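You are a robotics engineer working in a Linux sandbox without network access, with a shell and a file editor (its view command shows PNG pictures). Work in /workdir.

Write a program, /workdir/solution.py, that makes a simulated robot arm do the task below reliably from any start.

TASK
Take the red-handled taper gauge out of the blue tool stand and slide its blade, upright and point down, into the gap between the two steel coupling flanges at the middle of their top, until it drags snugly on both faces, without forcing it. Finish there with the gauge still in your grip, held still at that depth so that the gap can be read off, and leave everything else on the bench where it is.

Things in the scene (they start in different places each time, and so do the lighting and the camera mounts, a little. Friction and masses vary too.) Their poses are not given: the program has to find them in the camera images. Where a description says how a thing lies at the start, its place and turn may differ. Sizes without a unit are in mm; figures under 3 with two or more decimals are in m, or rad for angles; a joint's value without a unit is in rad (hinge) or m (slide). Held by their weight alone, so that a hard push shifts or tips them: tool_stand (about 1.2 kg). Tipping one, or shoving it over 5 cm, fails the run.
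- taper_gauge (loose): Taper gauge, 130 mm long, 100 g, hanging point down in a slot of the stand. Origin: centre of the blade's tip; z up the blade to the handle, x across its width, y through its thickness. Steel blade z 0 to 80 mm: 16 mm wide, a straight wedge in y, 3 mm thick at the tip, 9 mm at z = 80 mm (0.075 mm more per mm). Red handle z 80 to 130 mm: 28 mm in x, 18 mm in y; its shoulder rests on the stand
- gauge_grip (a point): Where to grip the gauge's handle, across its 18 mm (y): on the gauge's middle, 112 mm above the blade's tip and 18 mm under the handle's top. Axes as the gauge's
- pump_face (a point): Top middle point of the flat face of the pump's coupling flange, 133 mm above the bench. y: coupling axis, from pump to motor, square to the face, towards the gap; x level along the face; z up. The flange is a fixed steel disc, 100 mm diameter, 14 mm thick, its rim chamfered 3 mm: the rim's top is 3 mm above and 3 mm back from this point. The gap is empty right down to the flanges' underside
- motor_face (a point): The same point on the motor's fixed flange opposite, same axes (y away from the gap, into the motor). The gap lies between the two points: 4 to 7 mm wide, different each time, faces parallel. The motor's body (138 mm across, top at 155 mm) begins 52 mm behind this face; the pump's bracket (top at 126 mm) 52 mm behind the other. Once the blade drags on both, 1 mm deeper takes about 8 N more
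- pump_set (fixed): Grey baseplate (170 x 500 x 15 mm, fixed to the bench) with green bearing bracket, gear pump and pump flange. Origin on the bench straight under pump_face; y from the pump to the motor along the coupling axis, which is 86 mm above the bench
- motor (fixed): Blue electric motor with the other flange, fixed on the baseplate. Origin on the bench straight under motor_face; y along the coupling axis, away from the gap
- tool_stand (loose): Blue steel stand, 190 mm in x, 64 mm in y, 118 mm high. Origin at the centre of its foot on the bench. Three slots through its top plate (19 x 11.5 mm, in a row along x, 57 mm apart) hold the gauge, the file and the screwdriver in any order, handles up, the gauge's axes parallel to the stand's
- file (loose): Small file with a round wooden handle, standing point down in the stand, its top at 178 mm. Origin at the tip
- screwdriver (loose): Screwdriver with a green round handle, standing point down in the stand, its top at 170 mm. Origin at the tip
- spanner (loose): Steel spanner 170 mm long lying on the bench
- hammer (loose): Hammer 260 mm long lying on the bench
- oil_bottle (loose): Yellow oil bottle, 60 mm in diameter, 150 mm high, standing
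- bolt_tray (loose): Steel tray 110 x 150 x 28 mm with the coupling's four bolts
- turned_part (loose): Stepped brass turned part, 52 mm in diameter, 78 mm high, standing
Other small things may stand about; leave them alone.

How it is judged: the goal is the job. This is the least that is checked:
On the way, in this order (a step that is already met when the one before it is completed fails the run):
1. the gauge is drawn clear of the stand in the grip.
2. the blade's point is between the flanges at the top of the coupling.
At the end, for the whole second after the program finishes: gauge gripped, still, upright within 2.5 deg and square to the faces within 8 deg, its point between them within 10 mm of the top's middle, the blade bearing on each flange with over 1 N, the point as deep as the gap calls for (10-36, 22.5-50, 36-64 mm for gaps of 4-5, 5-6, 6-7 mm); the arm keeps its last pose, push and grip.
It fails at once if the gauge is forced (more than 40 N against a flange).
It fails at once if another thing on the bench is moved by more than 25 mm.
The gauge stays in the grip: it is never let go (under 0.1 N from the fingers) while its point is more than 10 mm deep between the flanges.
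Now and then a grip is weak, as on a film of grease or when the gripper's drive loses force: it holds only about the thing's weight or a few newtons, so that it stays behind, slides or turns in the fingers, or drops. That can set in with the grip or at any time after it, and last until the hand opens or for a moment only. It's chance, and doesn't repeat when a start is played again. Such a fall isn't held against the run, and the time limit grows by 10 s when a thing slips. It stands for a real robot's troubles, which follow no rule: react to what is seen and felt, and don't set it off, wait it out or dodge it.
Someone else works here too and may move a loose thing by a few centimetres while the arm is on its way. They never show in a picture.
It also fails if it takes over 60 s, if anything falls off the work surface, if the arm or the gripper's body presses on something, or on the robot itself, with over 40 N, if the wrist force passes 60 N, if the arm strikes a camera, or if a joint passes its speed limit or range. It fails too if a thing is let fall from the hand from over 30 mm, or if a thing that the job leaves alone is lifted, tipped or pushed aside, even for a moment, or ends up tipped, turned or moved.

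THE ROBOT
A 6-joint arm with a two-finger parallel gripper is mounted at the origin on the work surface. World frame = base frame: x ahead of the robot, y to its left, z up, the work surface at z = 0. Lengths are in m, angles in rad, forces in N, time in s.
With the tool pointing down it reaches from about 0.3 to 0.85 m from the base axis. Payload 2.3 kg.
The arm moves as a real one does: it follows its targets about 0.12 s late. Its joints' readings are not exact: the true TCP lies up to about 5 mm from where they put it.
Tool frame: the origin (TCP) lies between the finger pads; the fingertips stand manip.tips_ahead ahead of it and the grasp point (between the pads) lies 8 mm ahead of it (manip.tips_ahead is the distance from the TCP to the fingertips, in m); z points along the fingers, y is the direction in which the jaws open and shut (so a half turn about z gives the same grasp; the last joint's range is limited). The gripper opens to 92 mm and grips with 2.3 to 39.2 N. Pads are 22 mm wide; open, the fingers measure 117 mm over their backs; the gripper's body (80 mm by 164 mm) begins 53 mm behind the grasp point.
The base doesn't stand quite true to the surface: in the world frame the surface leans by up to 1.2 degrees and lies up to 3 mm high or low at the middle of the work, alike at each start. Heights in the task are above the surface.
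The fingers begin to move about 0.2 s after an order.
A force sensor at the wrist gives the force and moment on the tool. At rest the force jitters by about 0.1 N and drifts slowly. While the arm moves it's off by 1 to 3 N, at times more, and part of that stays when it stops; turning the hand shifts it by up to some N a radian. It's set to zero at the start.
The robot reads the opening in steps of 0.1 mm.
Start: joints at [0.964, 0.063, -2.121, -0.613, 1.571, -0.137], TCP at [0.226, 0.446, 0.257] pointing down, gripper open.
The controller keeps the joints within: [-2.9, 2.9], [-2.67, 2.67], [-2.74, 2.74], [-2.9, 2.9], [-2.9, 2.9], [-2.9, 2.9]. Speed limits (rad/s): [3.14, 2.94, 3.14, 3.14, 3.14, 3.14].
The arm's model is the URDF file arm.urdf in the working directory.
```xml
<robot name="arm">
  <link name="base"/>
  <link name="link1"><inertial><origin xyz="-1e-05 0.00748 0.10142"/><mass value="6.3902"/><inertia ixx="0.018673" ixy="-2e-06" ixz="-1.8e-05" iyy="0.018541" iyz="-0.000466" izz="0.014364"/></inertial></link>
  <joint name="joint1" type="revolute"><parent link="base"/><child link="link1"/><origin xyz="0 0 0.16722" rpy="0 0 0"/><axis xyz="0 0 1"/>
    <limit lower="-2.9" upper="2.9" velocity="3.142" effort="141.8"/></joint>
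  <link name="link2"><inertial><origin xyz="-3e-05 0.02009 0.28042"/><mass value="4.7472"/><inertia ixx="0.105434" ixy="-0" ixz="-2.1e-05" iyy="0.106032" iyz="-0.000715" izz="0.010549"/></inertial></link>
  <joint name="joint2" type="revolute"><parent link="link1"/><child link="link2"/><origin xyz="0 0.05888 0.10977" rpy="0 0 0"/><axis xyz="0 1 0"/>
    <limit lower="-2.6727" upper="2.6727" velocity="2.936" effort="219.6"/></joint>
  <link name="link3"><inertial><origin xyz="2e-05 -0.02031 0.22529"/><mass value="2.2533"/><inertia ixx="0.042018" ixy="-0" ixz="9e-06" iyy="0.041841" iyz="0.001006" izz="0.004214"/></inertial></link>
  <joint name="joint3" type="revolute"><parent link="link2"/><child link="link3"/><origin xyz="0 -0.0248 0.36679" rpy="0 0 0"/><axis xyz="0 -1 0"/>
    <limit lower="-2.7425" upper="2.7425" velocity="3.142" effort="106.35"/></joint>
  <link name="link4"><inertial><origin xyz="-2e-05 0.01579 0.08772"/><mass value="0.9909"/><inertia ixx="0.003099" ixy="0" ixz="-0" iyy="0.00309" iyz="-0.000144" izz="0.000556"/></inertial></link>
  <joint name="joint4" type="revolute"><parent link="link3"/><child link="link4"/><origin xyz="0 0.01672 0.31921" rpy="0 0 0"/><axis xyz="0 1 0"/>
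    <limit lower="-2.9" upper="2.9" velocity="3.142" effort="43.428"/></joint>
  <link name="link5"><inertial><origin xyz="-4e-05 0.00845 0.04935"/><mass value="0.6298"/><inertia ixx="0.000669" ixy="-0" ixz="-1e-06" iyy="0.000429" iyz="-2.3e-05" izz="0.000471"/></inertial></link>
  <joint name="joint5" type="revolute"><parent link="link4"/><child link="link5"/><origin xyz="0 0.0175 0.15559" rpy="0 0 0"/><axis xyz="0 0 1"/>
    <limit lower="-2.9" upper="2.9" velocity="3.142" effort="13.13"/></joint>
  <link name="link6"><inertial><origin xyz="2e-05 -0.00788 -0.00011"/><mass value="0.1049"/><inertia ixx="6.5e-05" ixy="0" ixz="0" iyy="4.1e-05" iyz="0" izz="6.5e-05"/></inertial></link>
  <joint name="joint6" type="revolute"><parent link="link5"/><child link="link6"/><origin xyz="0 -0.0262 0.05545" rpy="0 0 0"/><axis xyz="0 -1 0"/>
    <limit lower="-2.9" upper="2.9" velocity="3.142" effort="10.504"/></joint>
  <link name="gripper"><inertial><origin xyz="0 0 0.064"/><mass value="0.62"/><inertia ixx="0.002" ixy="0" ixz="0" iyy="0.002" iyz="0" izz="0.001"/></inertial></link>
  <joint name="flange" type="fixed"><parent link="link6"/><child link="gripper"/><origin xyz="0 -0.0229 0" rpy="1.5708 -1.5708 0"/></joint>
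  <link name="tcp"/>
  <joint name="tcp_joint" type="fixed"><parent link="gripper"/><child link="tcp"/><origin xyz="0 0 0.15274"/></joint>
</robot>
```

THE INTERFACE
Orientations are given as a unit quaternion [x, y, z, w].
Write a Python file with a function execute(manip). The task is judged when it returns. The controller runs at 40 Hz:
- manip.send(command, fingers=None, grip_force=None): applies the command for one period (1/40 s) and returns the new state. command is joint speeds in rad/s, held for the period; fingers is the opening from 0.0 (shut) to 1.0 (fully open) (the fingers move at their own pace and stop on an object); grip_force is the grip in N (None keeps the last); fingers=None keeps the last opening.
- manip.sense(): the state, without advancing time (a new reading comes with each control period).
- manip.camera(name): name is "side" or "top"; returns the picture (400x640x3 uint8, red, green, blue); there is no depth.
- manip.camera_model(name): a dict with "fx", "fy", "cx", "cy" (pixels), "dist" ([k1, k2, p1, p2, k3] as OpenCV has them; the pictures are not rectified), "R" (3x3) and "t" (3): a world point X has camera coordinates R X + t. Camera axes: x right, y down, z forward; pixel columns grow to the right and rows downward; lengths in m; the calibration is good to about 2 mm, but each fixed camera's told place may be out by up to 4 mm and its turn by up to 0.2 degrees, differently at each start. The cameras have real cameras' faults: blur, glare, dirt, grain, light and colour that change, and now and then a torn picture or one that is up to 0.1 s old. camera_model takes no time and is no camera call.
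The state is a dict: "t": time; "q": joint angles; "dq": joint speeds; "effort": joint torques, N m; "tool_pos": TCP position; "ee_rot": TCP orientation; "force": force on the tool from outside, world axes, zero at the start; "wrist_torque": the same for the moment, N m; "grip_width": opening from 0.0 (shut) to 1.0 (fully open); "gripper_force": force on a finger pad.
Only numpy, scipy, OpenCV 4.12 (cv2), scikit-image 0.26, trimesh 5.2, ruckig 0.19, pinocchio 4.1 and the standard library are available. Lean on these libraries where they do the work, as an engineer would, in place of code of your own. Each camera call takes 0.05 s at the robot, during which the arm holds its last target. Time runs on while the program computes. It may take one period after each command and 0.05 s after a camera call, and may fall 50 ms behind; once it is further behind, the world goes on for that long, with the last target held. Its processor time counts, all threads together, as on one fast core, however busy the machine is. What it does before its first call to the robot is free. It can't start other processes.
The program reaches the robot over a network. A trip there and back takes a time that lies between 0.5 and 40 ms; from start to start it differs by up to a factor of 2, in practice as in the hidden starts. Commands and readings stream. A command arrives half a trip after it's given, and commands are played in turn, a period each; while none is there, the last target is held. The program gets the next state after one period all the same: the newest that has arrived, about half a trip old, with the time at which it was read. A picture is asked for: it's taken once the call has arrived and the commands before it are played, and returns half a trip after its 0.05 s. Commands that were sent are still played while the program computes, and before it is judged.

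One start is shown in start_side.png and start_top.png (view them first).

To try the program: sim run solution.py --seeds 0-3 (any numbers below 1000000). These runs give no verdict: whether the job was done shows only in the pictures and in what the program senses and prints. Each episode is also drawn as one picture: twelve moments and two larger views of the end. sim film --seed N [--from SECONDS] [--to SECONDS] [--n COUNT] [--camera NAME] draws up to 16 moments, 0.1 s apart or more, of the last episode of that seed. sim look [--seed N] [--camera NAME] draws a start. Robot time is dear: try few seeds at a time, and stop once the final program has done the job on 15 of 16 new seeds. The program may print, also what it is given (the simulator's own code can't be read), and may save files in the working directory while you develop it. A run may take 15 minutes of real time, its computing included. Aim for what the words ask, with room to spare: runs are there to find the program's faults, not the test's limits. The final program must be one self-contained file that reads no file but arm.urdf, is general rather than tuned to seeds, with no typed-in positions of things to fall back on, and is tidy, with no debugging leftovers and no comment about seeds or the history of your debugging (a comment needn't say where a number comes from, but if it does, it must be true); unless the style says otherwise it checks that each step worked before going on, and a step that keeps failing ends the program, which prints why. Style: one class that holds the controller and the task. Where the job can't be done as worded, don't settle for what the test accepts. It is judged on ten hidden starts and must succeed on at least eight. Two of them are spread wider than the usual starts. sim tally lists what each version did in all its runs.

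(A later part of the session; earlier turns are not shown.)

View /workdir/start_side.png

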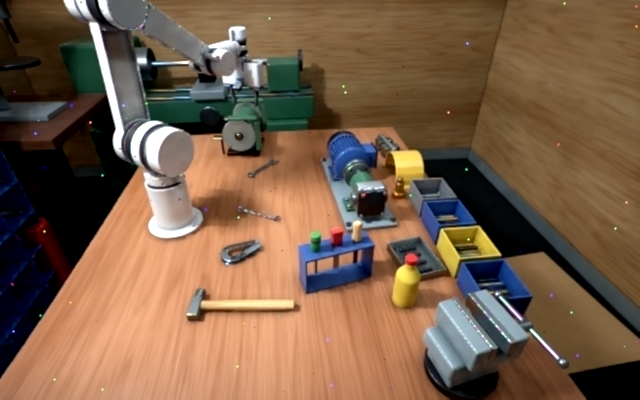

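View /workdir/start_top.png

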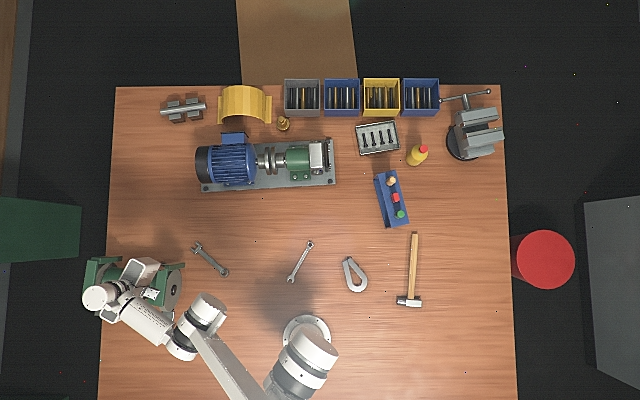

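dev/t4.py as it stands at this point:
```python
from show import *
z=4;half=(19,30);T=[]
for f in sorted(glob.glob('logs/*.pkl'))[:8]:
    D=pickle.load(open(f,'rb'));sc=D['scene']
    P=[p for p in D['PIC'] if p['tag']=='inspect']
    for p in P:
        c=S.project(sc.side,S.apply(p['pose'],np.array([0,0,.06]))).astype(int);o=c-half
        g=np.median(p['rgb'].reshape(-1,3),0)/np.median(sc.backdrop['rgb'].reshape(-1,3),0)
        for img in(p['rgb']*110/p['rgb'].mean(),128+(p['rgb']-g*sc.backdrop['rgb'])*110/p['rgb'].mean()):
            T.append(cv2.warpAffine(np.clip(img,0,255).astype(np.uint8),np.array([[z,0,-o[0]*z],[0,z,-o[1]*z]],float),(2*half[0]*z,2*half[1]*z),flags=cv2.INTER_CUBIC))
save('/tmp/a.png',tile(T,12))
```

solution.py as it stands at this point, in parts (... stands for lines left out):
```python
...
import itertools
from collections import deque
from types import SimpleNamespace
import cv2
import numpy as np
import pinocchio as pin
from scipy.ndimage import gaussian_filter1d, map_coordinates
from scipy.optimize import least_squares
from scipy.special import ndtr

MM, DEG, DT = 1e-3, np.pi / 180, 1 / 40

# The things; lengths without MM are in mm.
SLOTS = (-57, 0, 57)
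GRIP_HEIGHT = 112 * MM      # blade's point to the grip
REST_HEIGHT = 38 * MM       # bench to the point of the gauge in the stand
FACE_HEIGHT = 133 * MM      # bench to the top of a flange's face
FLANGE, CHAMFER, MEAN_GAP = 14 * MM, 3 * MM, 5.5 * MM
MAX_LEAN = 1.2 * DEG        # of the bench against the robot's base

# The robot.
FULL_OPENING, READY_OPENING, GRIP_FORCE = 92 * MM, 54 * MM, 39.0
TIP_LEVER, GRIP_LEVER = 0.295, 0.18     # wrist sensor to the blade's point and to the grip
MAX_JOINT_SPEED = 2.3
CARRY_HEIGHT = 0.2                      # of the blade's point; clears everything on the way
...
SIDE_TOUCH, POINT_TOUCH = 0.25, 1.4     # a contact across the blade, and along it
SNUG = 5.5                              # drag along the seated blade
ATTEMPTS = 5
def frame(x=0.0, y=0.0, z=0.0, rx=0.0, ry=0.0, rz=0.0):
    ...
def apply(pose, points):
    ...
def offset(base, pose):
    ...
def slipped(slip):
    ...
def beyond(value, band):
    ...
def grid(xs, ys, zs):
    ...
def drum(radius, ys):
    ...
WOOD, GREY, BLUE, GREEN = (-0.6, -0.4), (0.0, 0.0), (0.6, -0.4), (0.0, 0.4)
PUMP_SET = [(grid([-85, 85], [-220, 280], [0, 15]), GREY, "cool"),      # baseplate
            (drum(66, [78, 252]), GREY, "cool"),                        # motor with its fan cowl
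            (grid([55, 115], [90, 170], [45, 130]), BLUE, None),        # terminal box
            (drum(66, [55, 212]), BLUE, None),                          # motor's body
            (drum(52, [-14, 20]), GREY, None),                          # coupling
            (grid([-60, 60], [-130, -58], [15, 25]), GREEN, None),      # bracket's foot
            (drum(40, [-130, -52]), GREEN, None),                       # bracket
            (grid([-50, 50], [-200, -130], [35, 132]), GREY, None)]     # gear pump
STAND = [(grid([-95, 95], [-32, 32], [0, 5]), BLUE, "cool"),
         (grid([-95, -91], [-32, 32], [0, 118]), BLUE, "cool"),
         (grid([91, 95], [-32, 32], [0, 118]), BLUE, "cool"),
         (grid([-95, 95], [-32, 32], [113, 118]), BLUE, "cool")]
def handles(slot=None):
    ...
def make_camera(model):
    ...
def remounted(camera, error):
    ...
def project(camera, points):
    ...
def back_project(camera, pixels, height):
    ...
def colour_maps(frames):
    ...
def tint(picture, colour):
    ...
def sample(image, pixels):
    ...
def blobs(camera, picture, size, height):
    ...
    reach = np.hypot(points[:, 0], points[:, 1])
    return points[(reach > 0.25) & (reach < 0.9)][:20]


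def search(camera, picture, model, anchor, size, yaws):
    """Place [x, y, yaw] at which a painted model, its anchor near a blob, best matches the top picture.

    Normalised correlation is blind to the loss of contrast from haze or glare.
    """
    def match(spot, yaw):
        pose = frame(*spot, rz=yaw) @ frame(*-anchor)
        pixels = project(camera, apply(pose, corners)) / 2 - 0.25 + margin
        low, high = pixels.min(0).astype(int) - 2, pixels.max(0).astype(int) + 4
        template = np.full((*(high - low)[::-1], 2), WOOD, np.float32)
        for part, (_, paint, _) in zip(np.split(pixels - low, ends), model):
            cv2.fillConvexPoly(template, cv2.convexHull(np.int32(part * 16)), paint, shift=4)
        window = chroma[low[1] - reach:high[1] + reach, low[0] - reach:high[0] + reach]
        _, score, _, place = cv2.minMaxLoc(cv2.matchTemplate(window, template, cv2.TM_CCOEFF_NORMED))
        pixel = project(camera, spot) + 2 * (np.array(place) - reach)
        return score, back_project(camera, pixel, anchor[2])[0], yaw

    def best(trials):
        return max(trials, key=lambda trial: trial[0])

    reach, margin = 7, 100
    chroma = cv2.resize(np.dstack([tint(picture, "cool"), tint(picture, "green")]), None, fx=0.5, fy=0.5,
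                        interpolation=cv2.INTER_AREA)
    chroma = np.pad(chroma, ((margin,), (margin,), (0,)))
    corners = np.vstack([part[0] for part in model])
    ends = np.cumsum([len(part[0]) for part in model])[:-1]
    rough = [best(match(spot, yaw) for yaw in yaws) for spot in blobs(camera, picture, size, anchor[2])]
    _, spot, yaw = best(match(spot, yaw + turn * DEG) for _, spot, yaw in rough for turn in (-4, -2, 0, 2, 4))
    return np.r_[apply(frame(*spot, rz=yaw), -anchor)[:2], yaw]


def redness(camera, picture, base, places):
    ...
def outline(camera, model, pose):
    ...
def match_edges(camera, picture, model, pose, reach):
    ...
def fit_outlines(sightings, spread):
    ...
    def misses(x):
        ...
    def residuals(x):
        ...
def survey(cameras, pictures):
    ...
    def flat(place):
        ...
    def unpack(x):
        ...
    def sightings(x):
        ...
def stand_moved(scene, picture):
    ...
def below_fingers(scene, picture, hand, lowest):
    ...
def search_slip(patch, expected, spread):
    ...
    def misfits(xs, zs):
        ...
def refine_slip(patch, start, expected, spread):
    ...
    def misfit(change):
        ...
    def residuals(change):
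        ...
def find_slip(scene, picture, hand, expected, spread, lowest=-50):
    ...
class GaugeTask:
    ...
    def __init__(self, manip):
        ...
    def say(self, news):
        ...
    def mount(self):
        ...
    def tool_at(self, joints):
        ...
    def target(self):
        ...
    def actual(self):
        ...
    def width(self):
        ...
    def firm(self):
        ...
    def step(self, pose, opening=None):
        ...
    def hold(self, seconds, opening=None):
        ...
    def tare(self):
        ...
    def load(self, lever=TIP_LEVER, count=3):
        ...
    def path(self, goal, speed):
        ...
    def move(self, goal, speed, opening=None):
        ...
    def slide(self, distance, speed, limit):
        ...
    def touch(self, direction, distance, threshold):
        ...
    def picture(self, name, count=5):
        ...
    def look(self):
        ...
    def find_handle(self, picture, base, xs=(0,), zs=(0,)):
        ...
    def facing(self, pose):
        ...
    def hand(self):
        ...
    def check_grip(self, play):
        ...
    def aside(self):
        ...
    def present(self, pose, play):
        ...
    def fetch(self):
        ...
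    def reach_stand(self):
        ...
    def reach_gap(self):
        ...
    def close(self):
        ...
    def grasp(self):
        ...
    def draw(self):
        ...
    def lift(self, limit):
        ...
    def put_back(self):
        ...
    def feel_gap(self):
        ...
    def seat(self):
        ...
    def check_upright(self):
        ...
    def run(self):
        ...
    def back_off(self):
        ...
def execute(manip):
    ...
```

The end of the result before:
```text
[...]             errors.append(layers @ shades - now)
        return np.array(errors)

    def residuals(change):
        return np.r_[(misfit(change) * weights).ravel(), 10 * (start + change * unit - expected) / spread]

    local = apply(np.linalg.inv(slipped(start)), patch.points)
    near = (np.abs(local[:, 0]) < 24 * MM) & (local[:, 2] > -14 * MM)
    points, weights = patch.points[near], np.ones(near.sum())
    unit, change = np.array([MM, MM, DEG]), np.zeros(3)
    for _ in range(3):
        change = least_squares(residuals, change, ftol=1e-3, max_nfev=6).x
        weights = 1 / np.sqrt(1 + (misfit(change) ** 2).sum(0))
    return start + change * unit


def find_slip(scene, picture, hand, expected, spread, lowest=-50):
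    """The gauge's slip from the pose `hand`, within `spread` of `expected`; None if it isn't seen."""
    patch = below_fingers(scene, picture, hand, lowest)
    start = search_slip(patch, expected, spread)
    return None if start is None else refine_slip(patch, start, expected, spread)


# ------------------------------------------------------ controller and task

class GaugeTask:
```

```bash
cd /workdir; python - <<'E'
s=open('solution.py').read()
s=s.replace("# The things; lengths without MM are in mm.\nSLOTS = (-57, 0, 57)\n","# The things.\nSLOTS = (-57, 0, 57)        # mm along the stand\n")
s=s.replace("    Normalised correlation is blind to the loss of contrast from haze or glare.\n","    The match is made at half size, by normalised correlation, which haze and glare hardly affect.\n")
open('solution.py','w').write(s)
E
sim run solution.py --seeds 1000-1007 | grep -v printed
```

```text
seed 1000: ran (31.29 s, 1.38 s of it while the program computed)
  peaks (forces smoothed over 0.04 s; joint_speed as a share of its limit): {'wrist_N': 5.2, 'joint_speed': 0.51}
    30.0 s: done: about 26 mm deep, dragging with 6.2 N, -0.4 N sideways
seed 1001: ran (31.92 s, 1.38 s of it while the program computed)
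  peaks (forces smoothed over 0.04 s; joint_speed as a share of its limit): {'wrist_N': 5.14, 'joint_speed': 0.53}
    30.6 s: done: about 27 mm deep, dragging with 6.6 N, -0.4 N sideways
seed 1002: ran (33.61 s, 1.27 s of it while the program computed)
  peaks (forces smoothed over 0.04 s; joint_speed as a share of its limit): {'wrist_N': 5.18, 'joint_speed': 0.49}
    32.3 s: done: about 40 mm deep, dragging with 6.7 N, 0.4 N sideways
seed 1003: ran (33.76 s, 1.37 s of it while the program computed)
  peaks (forces smoothed over 0.04 s; joint_speed as a share of its limit): {'wrist_N': 5.57, 'joint_speed': 0.56}
    32.5 s: done: about 48 mm deep, dragging with 6.6 N, 0.4 N sideways
seed 1004: ran (34.28 s, 1.55 s of it while the program computed)
  peaks (forces smoothed over 0.04 s; joint_speed as a share of its limit): {'wrist_N': 5.16, 'joint_speed': 0.46}
    33.0 s: done: about 52 mm deep, dragging with 6.1 N, 0.6 N sideways
seed 1005: ran (36.63 s, 1.32 s of it while the program computed)
  peaks (forces smoothed over 0.04 s; joint_speed as a share of its limit): {'wrist_N': 5.26, 'joint_speed': 0.66}
    35.3 s: done: about 57 mm deep, dragging with 6.1 N, 0.6 N sideways
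seed 1006: ran (31.51 s, 1.41 s of it while the program computed)
  peaks (forces smoothed over 0.04 s; joint_speed as a share of its limit): {'wrist_N': 5.67, 'joint_speed': 0.6}
    30.2 s: done: about 32 mm deep, dragging with 6.3 N, -0.9 N sideways
seed 1007: ran (30.95 s, 1.32 s of it while the program computed)
  peaks (forces smoothed over 0.04 s; joint_speed as a share of its limit): {'wrist_N': 5.48, 'joint_speed': 0.53}
    29.6 s: done: about 26 mm deep, dragging with 6.8 N, -0.6 N sideways
seed 1000 drawn, picture: /workdir/pics/film_64_1000.png
seed 1001 drawn, picture: /workdir/pics/film_64_1001.png
seed 1002 drawn, picture: /workdir/pics/film_64_1002.png
seed 1003 drawn, picture: /workdir/pics/film_64_1003.png
seed 1004 drawn, picture: /workdir/pics/film_64_1004.png
seed 1005 drawn, picture: /workdir/pics/film_64_1005.png
seed 1006 drawn, picture: /workdir/pics/film_64_1006.png
seed 1007 drawn, picture: /workdir/pics/film_64_1007.png
8 run
```

```bash
cd /workdir; sim run solution.py --seeds 1008-1015 | grep -v printed; sim tally solution.py; python - <<'E'
import cv2,glob,numpy as np
T=[];U=[]
for s in range(1000,1016):
    im=cv2.imread(sorted(glob.glob('/workdir/pics/film_*_%d.png'%s))[-1]);H,W=im.shape[:2]
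    a=cv2.resize(im[H-450+40:H-450+340,600+190:600+470],None,fx=1.6,fy=1.6,interpolation=cv2.INTER_CUBIC);cv2.putText(a,str(s),(5,20),0,.7,(0,255,255),2);T.append(a)
cv2.imwrite('/tmp/a.png',np.vstack([np.hstack(T[i:i+4]) for i in range(0,16,4)]))
E
```

View /tmp/a.png

```text
seed 1008: stopped at 60.00 s: out of time (60.0 s, 1.41 s of it while the program computed)
  peaks (forces smoothed over 0.04 s; joint_speed as a share of its limit): {'wrist_N': 5.41, 'joint_speed': 0.48}
    33.4 s: the gauge has turned in the fingers
    53.5 s: the gauge has turned in the fingers
seed 1009: ran (35.04 s, 1.38 s of it while the program computed)
  peaks (forces smoothed over 0.04 s; joint_speed as a share of its limit): {'wrist_N': 5.75, 'joint_speed': 0.54}
    33.7 s: done: about 49 mm deep, dragging with 6.3 N, 1.1 N sideways
seed 1010: ran (34.65 s, 1.38 s of it while the program computed)
  peaks (forces smoothed over 0.04 s; joint_speed as a share of its limit): {'wrist_N': 5.22, 'joint_speed': 0.52}
    33.4 s: done: about 49 mm deep, dragging with 6.5 N, 0.6 N sideways
seed 1011: ran (32.81 s, 1.31 s of it while the program computed)
  peaks (forces smoothed over 0.04 s; joint_speed as a share of its limit): {'wrist_N': 5.16, 'joint_speed': 0.49}
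    31.5 s: done: about 34 mm deep, dragging with 6.4 N, -0.6 N sideways
seed 1012: ran (33.26 s, 1.31 s of it while the program computed)
  peaks (forces smoothed over 0.04 s; joint_speed as a share of its limit): {'wrist_N': 5.37, 'joint_speed': 0.51}
    32.0 s: done: about 45 mm deep, dragging with 6.1 N, 0.8 N sideways
seed 1013: ran (31.5 s, 1.36 s of it while the program computed)
  peaks (forces smoothed over 0.04 s; joint_speed as a share of its limit): {'wrist_N': 5.24, 'joint_speed': 0.49}
    30.2 s: done: about 28 mm deep, dragging with 6.4 N, -0.3 N sideways
seed 1014: ran (32.33 s, 1.41 s of it while the program computed)
  peaks (forces smoothed over 0.04 s; joint_speed as a share of its limit): {'wrist_N': 5.42, 'joint_speed': 0.48}
    31.0 s: done: about 28 mm deep, dragging with 6.7 N, -0.3 N sideways
seed 1015: ran (35.18 s, 1.48 s of it while the program computed)
  peaks (forces smoothed over 0.04 s; joint_speed as a share of its limit): {'wrist_N': 5.41, 'joint_speed': 0.5}
    10.4 s: the grip is weak; opening and gripping again
    33.9 s: done: about 25 mm deep, dragging with 6.1 N, -0.7 N sideways
seed 1008 drawn, picture: /workdir/pics/film_72_1008.png
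seed 1009 drawn, picture: /workdir/pics/film_72_1009.png
seed 1010 drawn, picture: /workdir/pics/film_72_1010.png
seed 1011 drawn, picture: /workdir/pics/film_72_1011.png
seed 1012 drawn, picture: /workdir/pics/film_72_1012.png
seed 1013 drawn, picture: /workdir/pics/film_72_1013.png
seed 1014 drawn, picture: /workdir/pics/film_72_1014.png
seed 1015 drawn, picture: /workdir/pics/film_72_1015.png
8 run
versions 1-11: 44 runs
version 12, dev/inj_weakpump.py: 1 runs, on seeds 22; peak wrist force 5 N, highest fall 0 mm, largest shift of a thing to be left alone 0 mm
version 13, dev/inj_turn.py: 1 runs, on seeds 23; peak wrist force 5 N, highest fall 0 mm, largest shift of a thing to be left alone 0 mm
version 14, dev/inj_dropgap.py: 1 runs, on seeds 21; peak wrist force 4 N, highest fall 30 mm, largest shift of a thing to be left alone 0 mm
version 15, dev/inj_droptop.py: 2 runs, on seeds 25-26; peak wrist force 6 N, highest fall 125 mm, largest shift of a thing to be left alone 0 mm
version 16, dev/inj_turn.py: 1 runs, on seeds 23; peak wrist force 3 N, highest fall 0 mm, largest shift of a thing to be left alone 0 mm
version 17, dev/inj_dropgap.py: 1 runs, on seeds 21; peak wrist force 9 N, highest fall 33 mm, largest shift of a thing to be left alone 0 mm
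version 18, dev/inj_weakpump.py: 1 runs, on seeds 22; peak wrist force 5 N, highest fall 1 mm, largest shift of a thing to be left alone 0 mm
version 19, dev/inj_slide.py: 1 runs, on seeds 32; peak wrist force 1 N, highest fall 101 mm, largest shift of a thing to be left alone 0 mm
version 20, dev/inj_droptransit.py: 1 runs, on seeds 30; peak wrist force 2 N, highest fall 91 mm, largest shift of a thing to be left alone 0 mm
version 21, dev/inj_moved.py: 1 runs, on seeds 33; peak wrist force 5 N, highest fall 0 mm, largest shift of a thing to be left alone 0 mm
version 22, dev/inj_greaselate.py: 1 runs, on seeds 31; peak wrist force 4 N, highest fall 0 mm, largest shift of a thing to be left alone 0 mm
version 23, solution.py as it stands: 16 runs, on seeds 1000-1015; peak wrist force 6 N, highest fall 0 mm, largest shift of a thing to be left alone 0 mm
```

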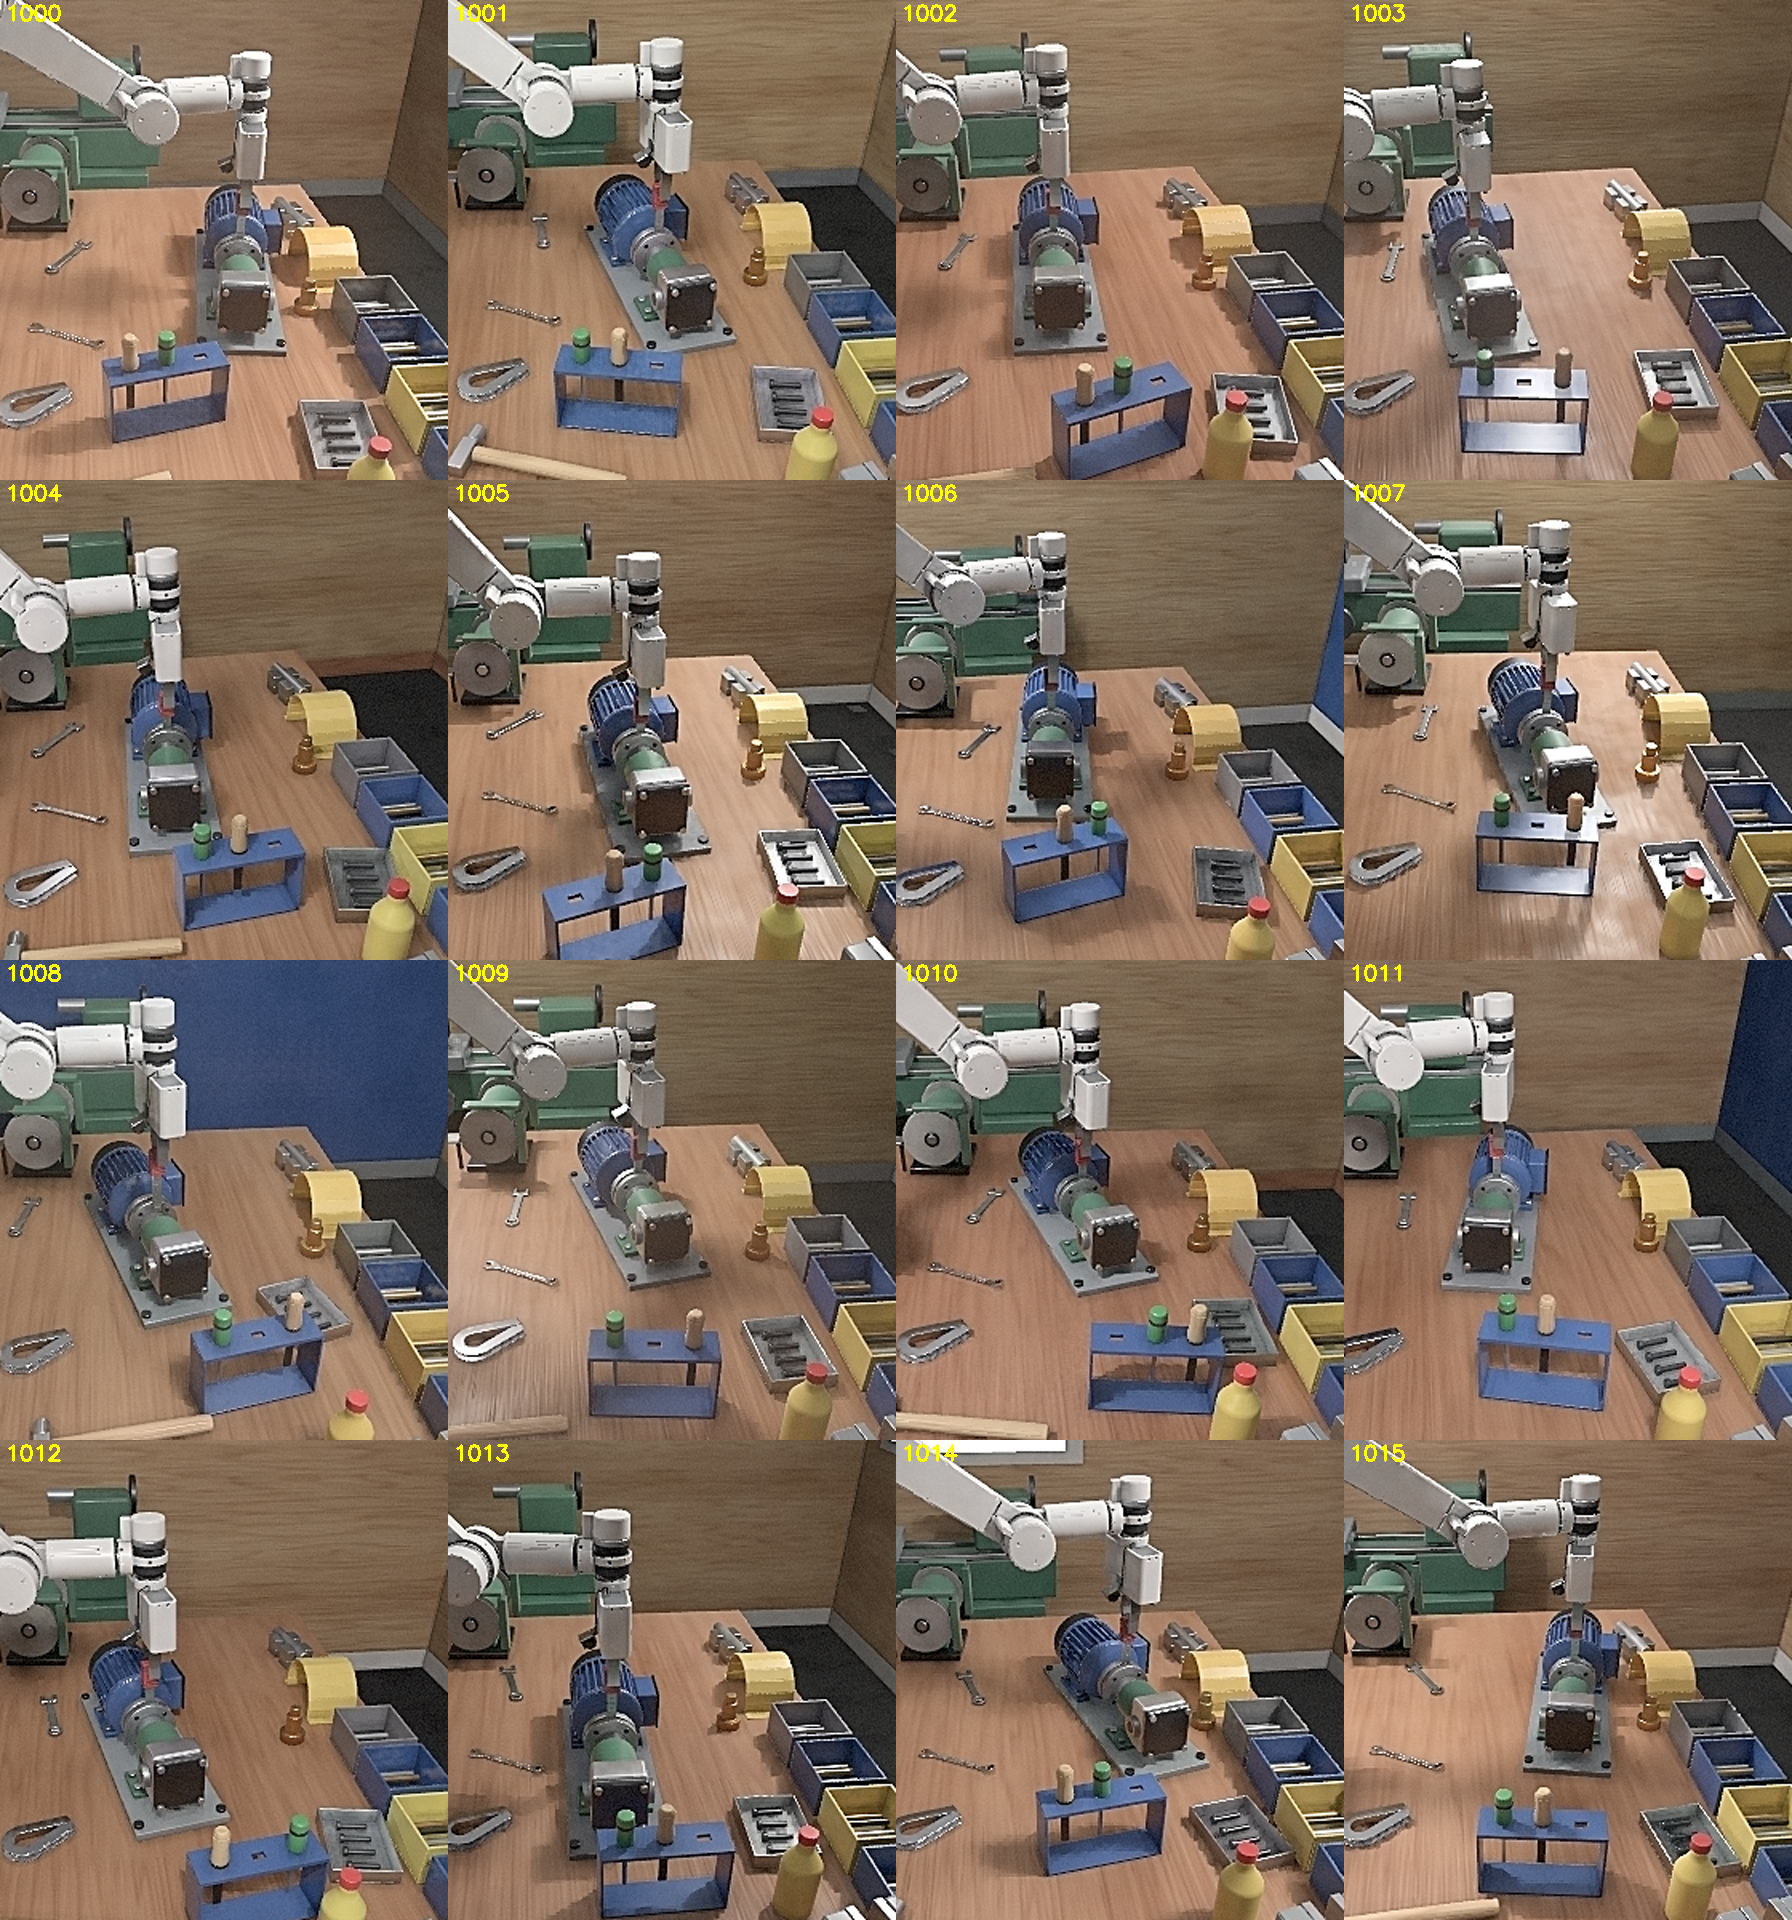

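```bash
cd /workdir; sim film --seed 1008 --from 33.2 --to 53.2 --n 2 --camera side | tee /tmp/o; python - <<'E'
import cv2
p=open('/tmp/o').read().split('picture:')[-1].strip();im=cv2.imread(p);print(im.shape)
cv2.imwrite('/tmp/a.png',im)
E
```

View /tmp/a.png

```text
picture: /workdir/pics/part_1_1008.png
(450, 1200, 3)
```

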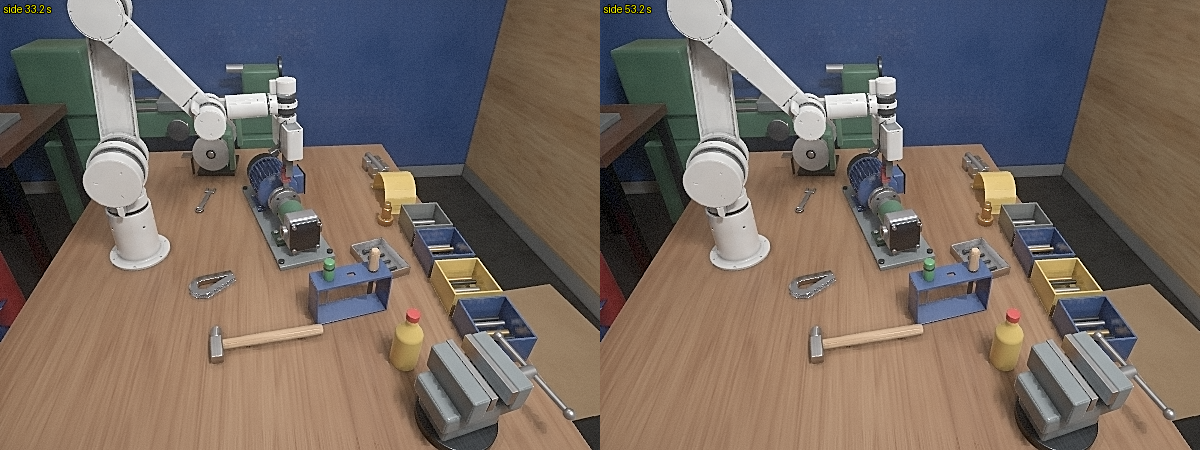

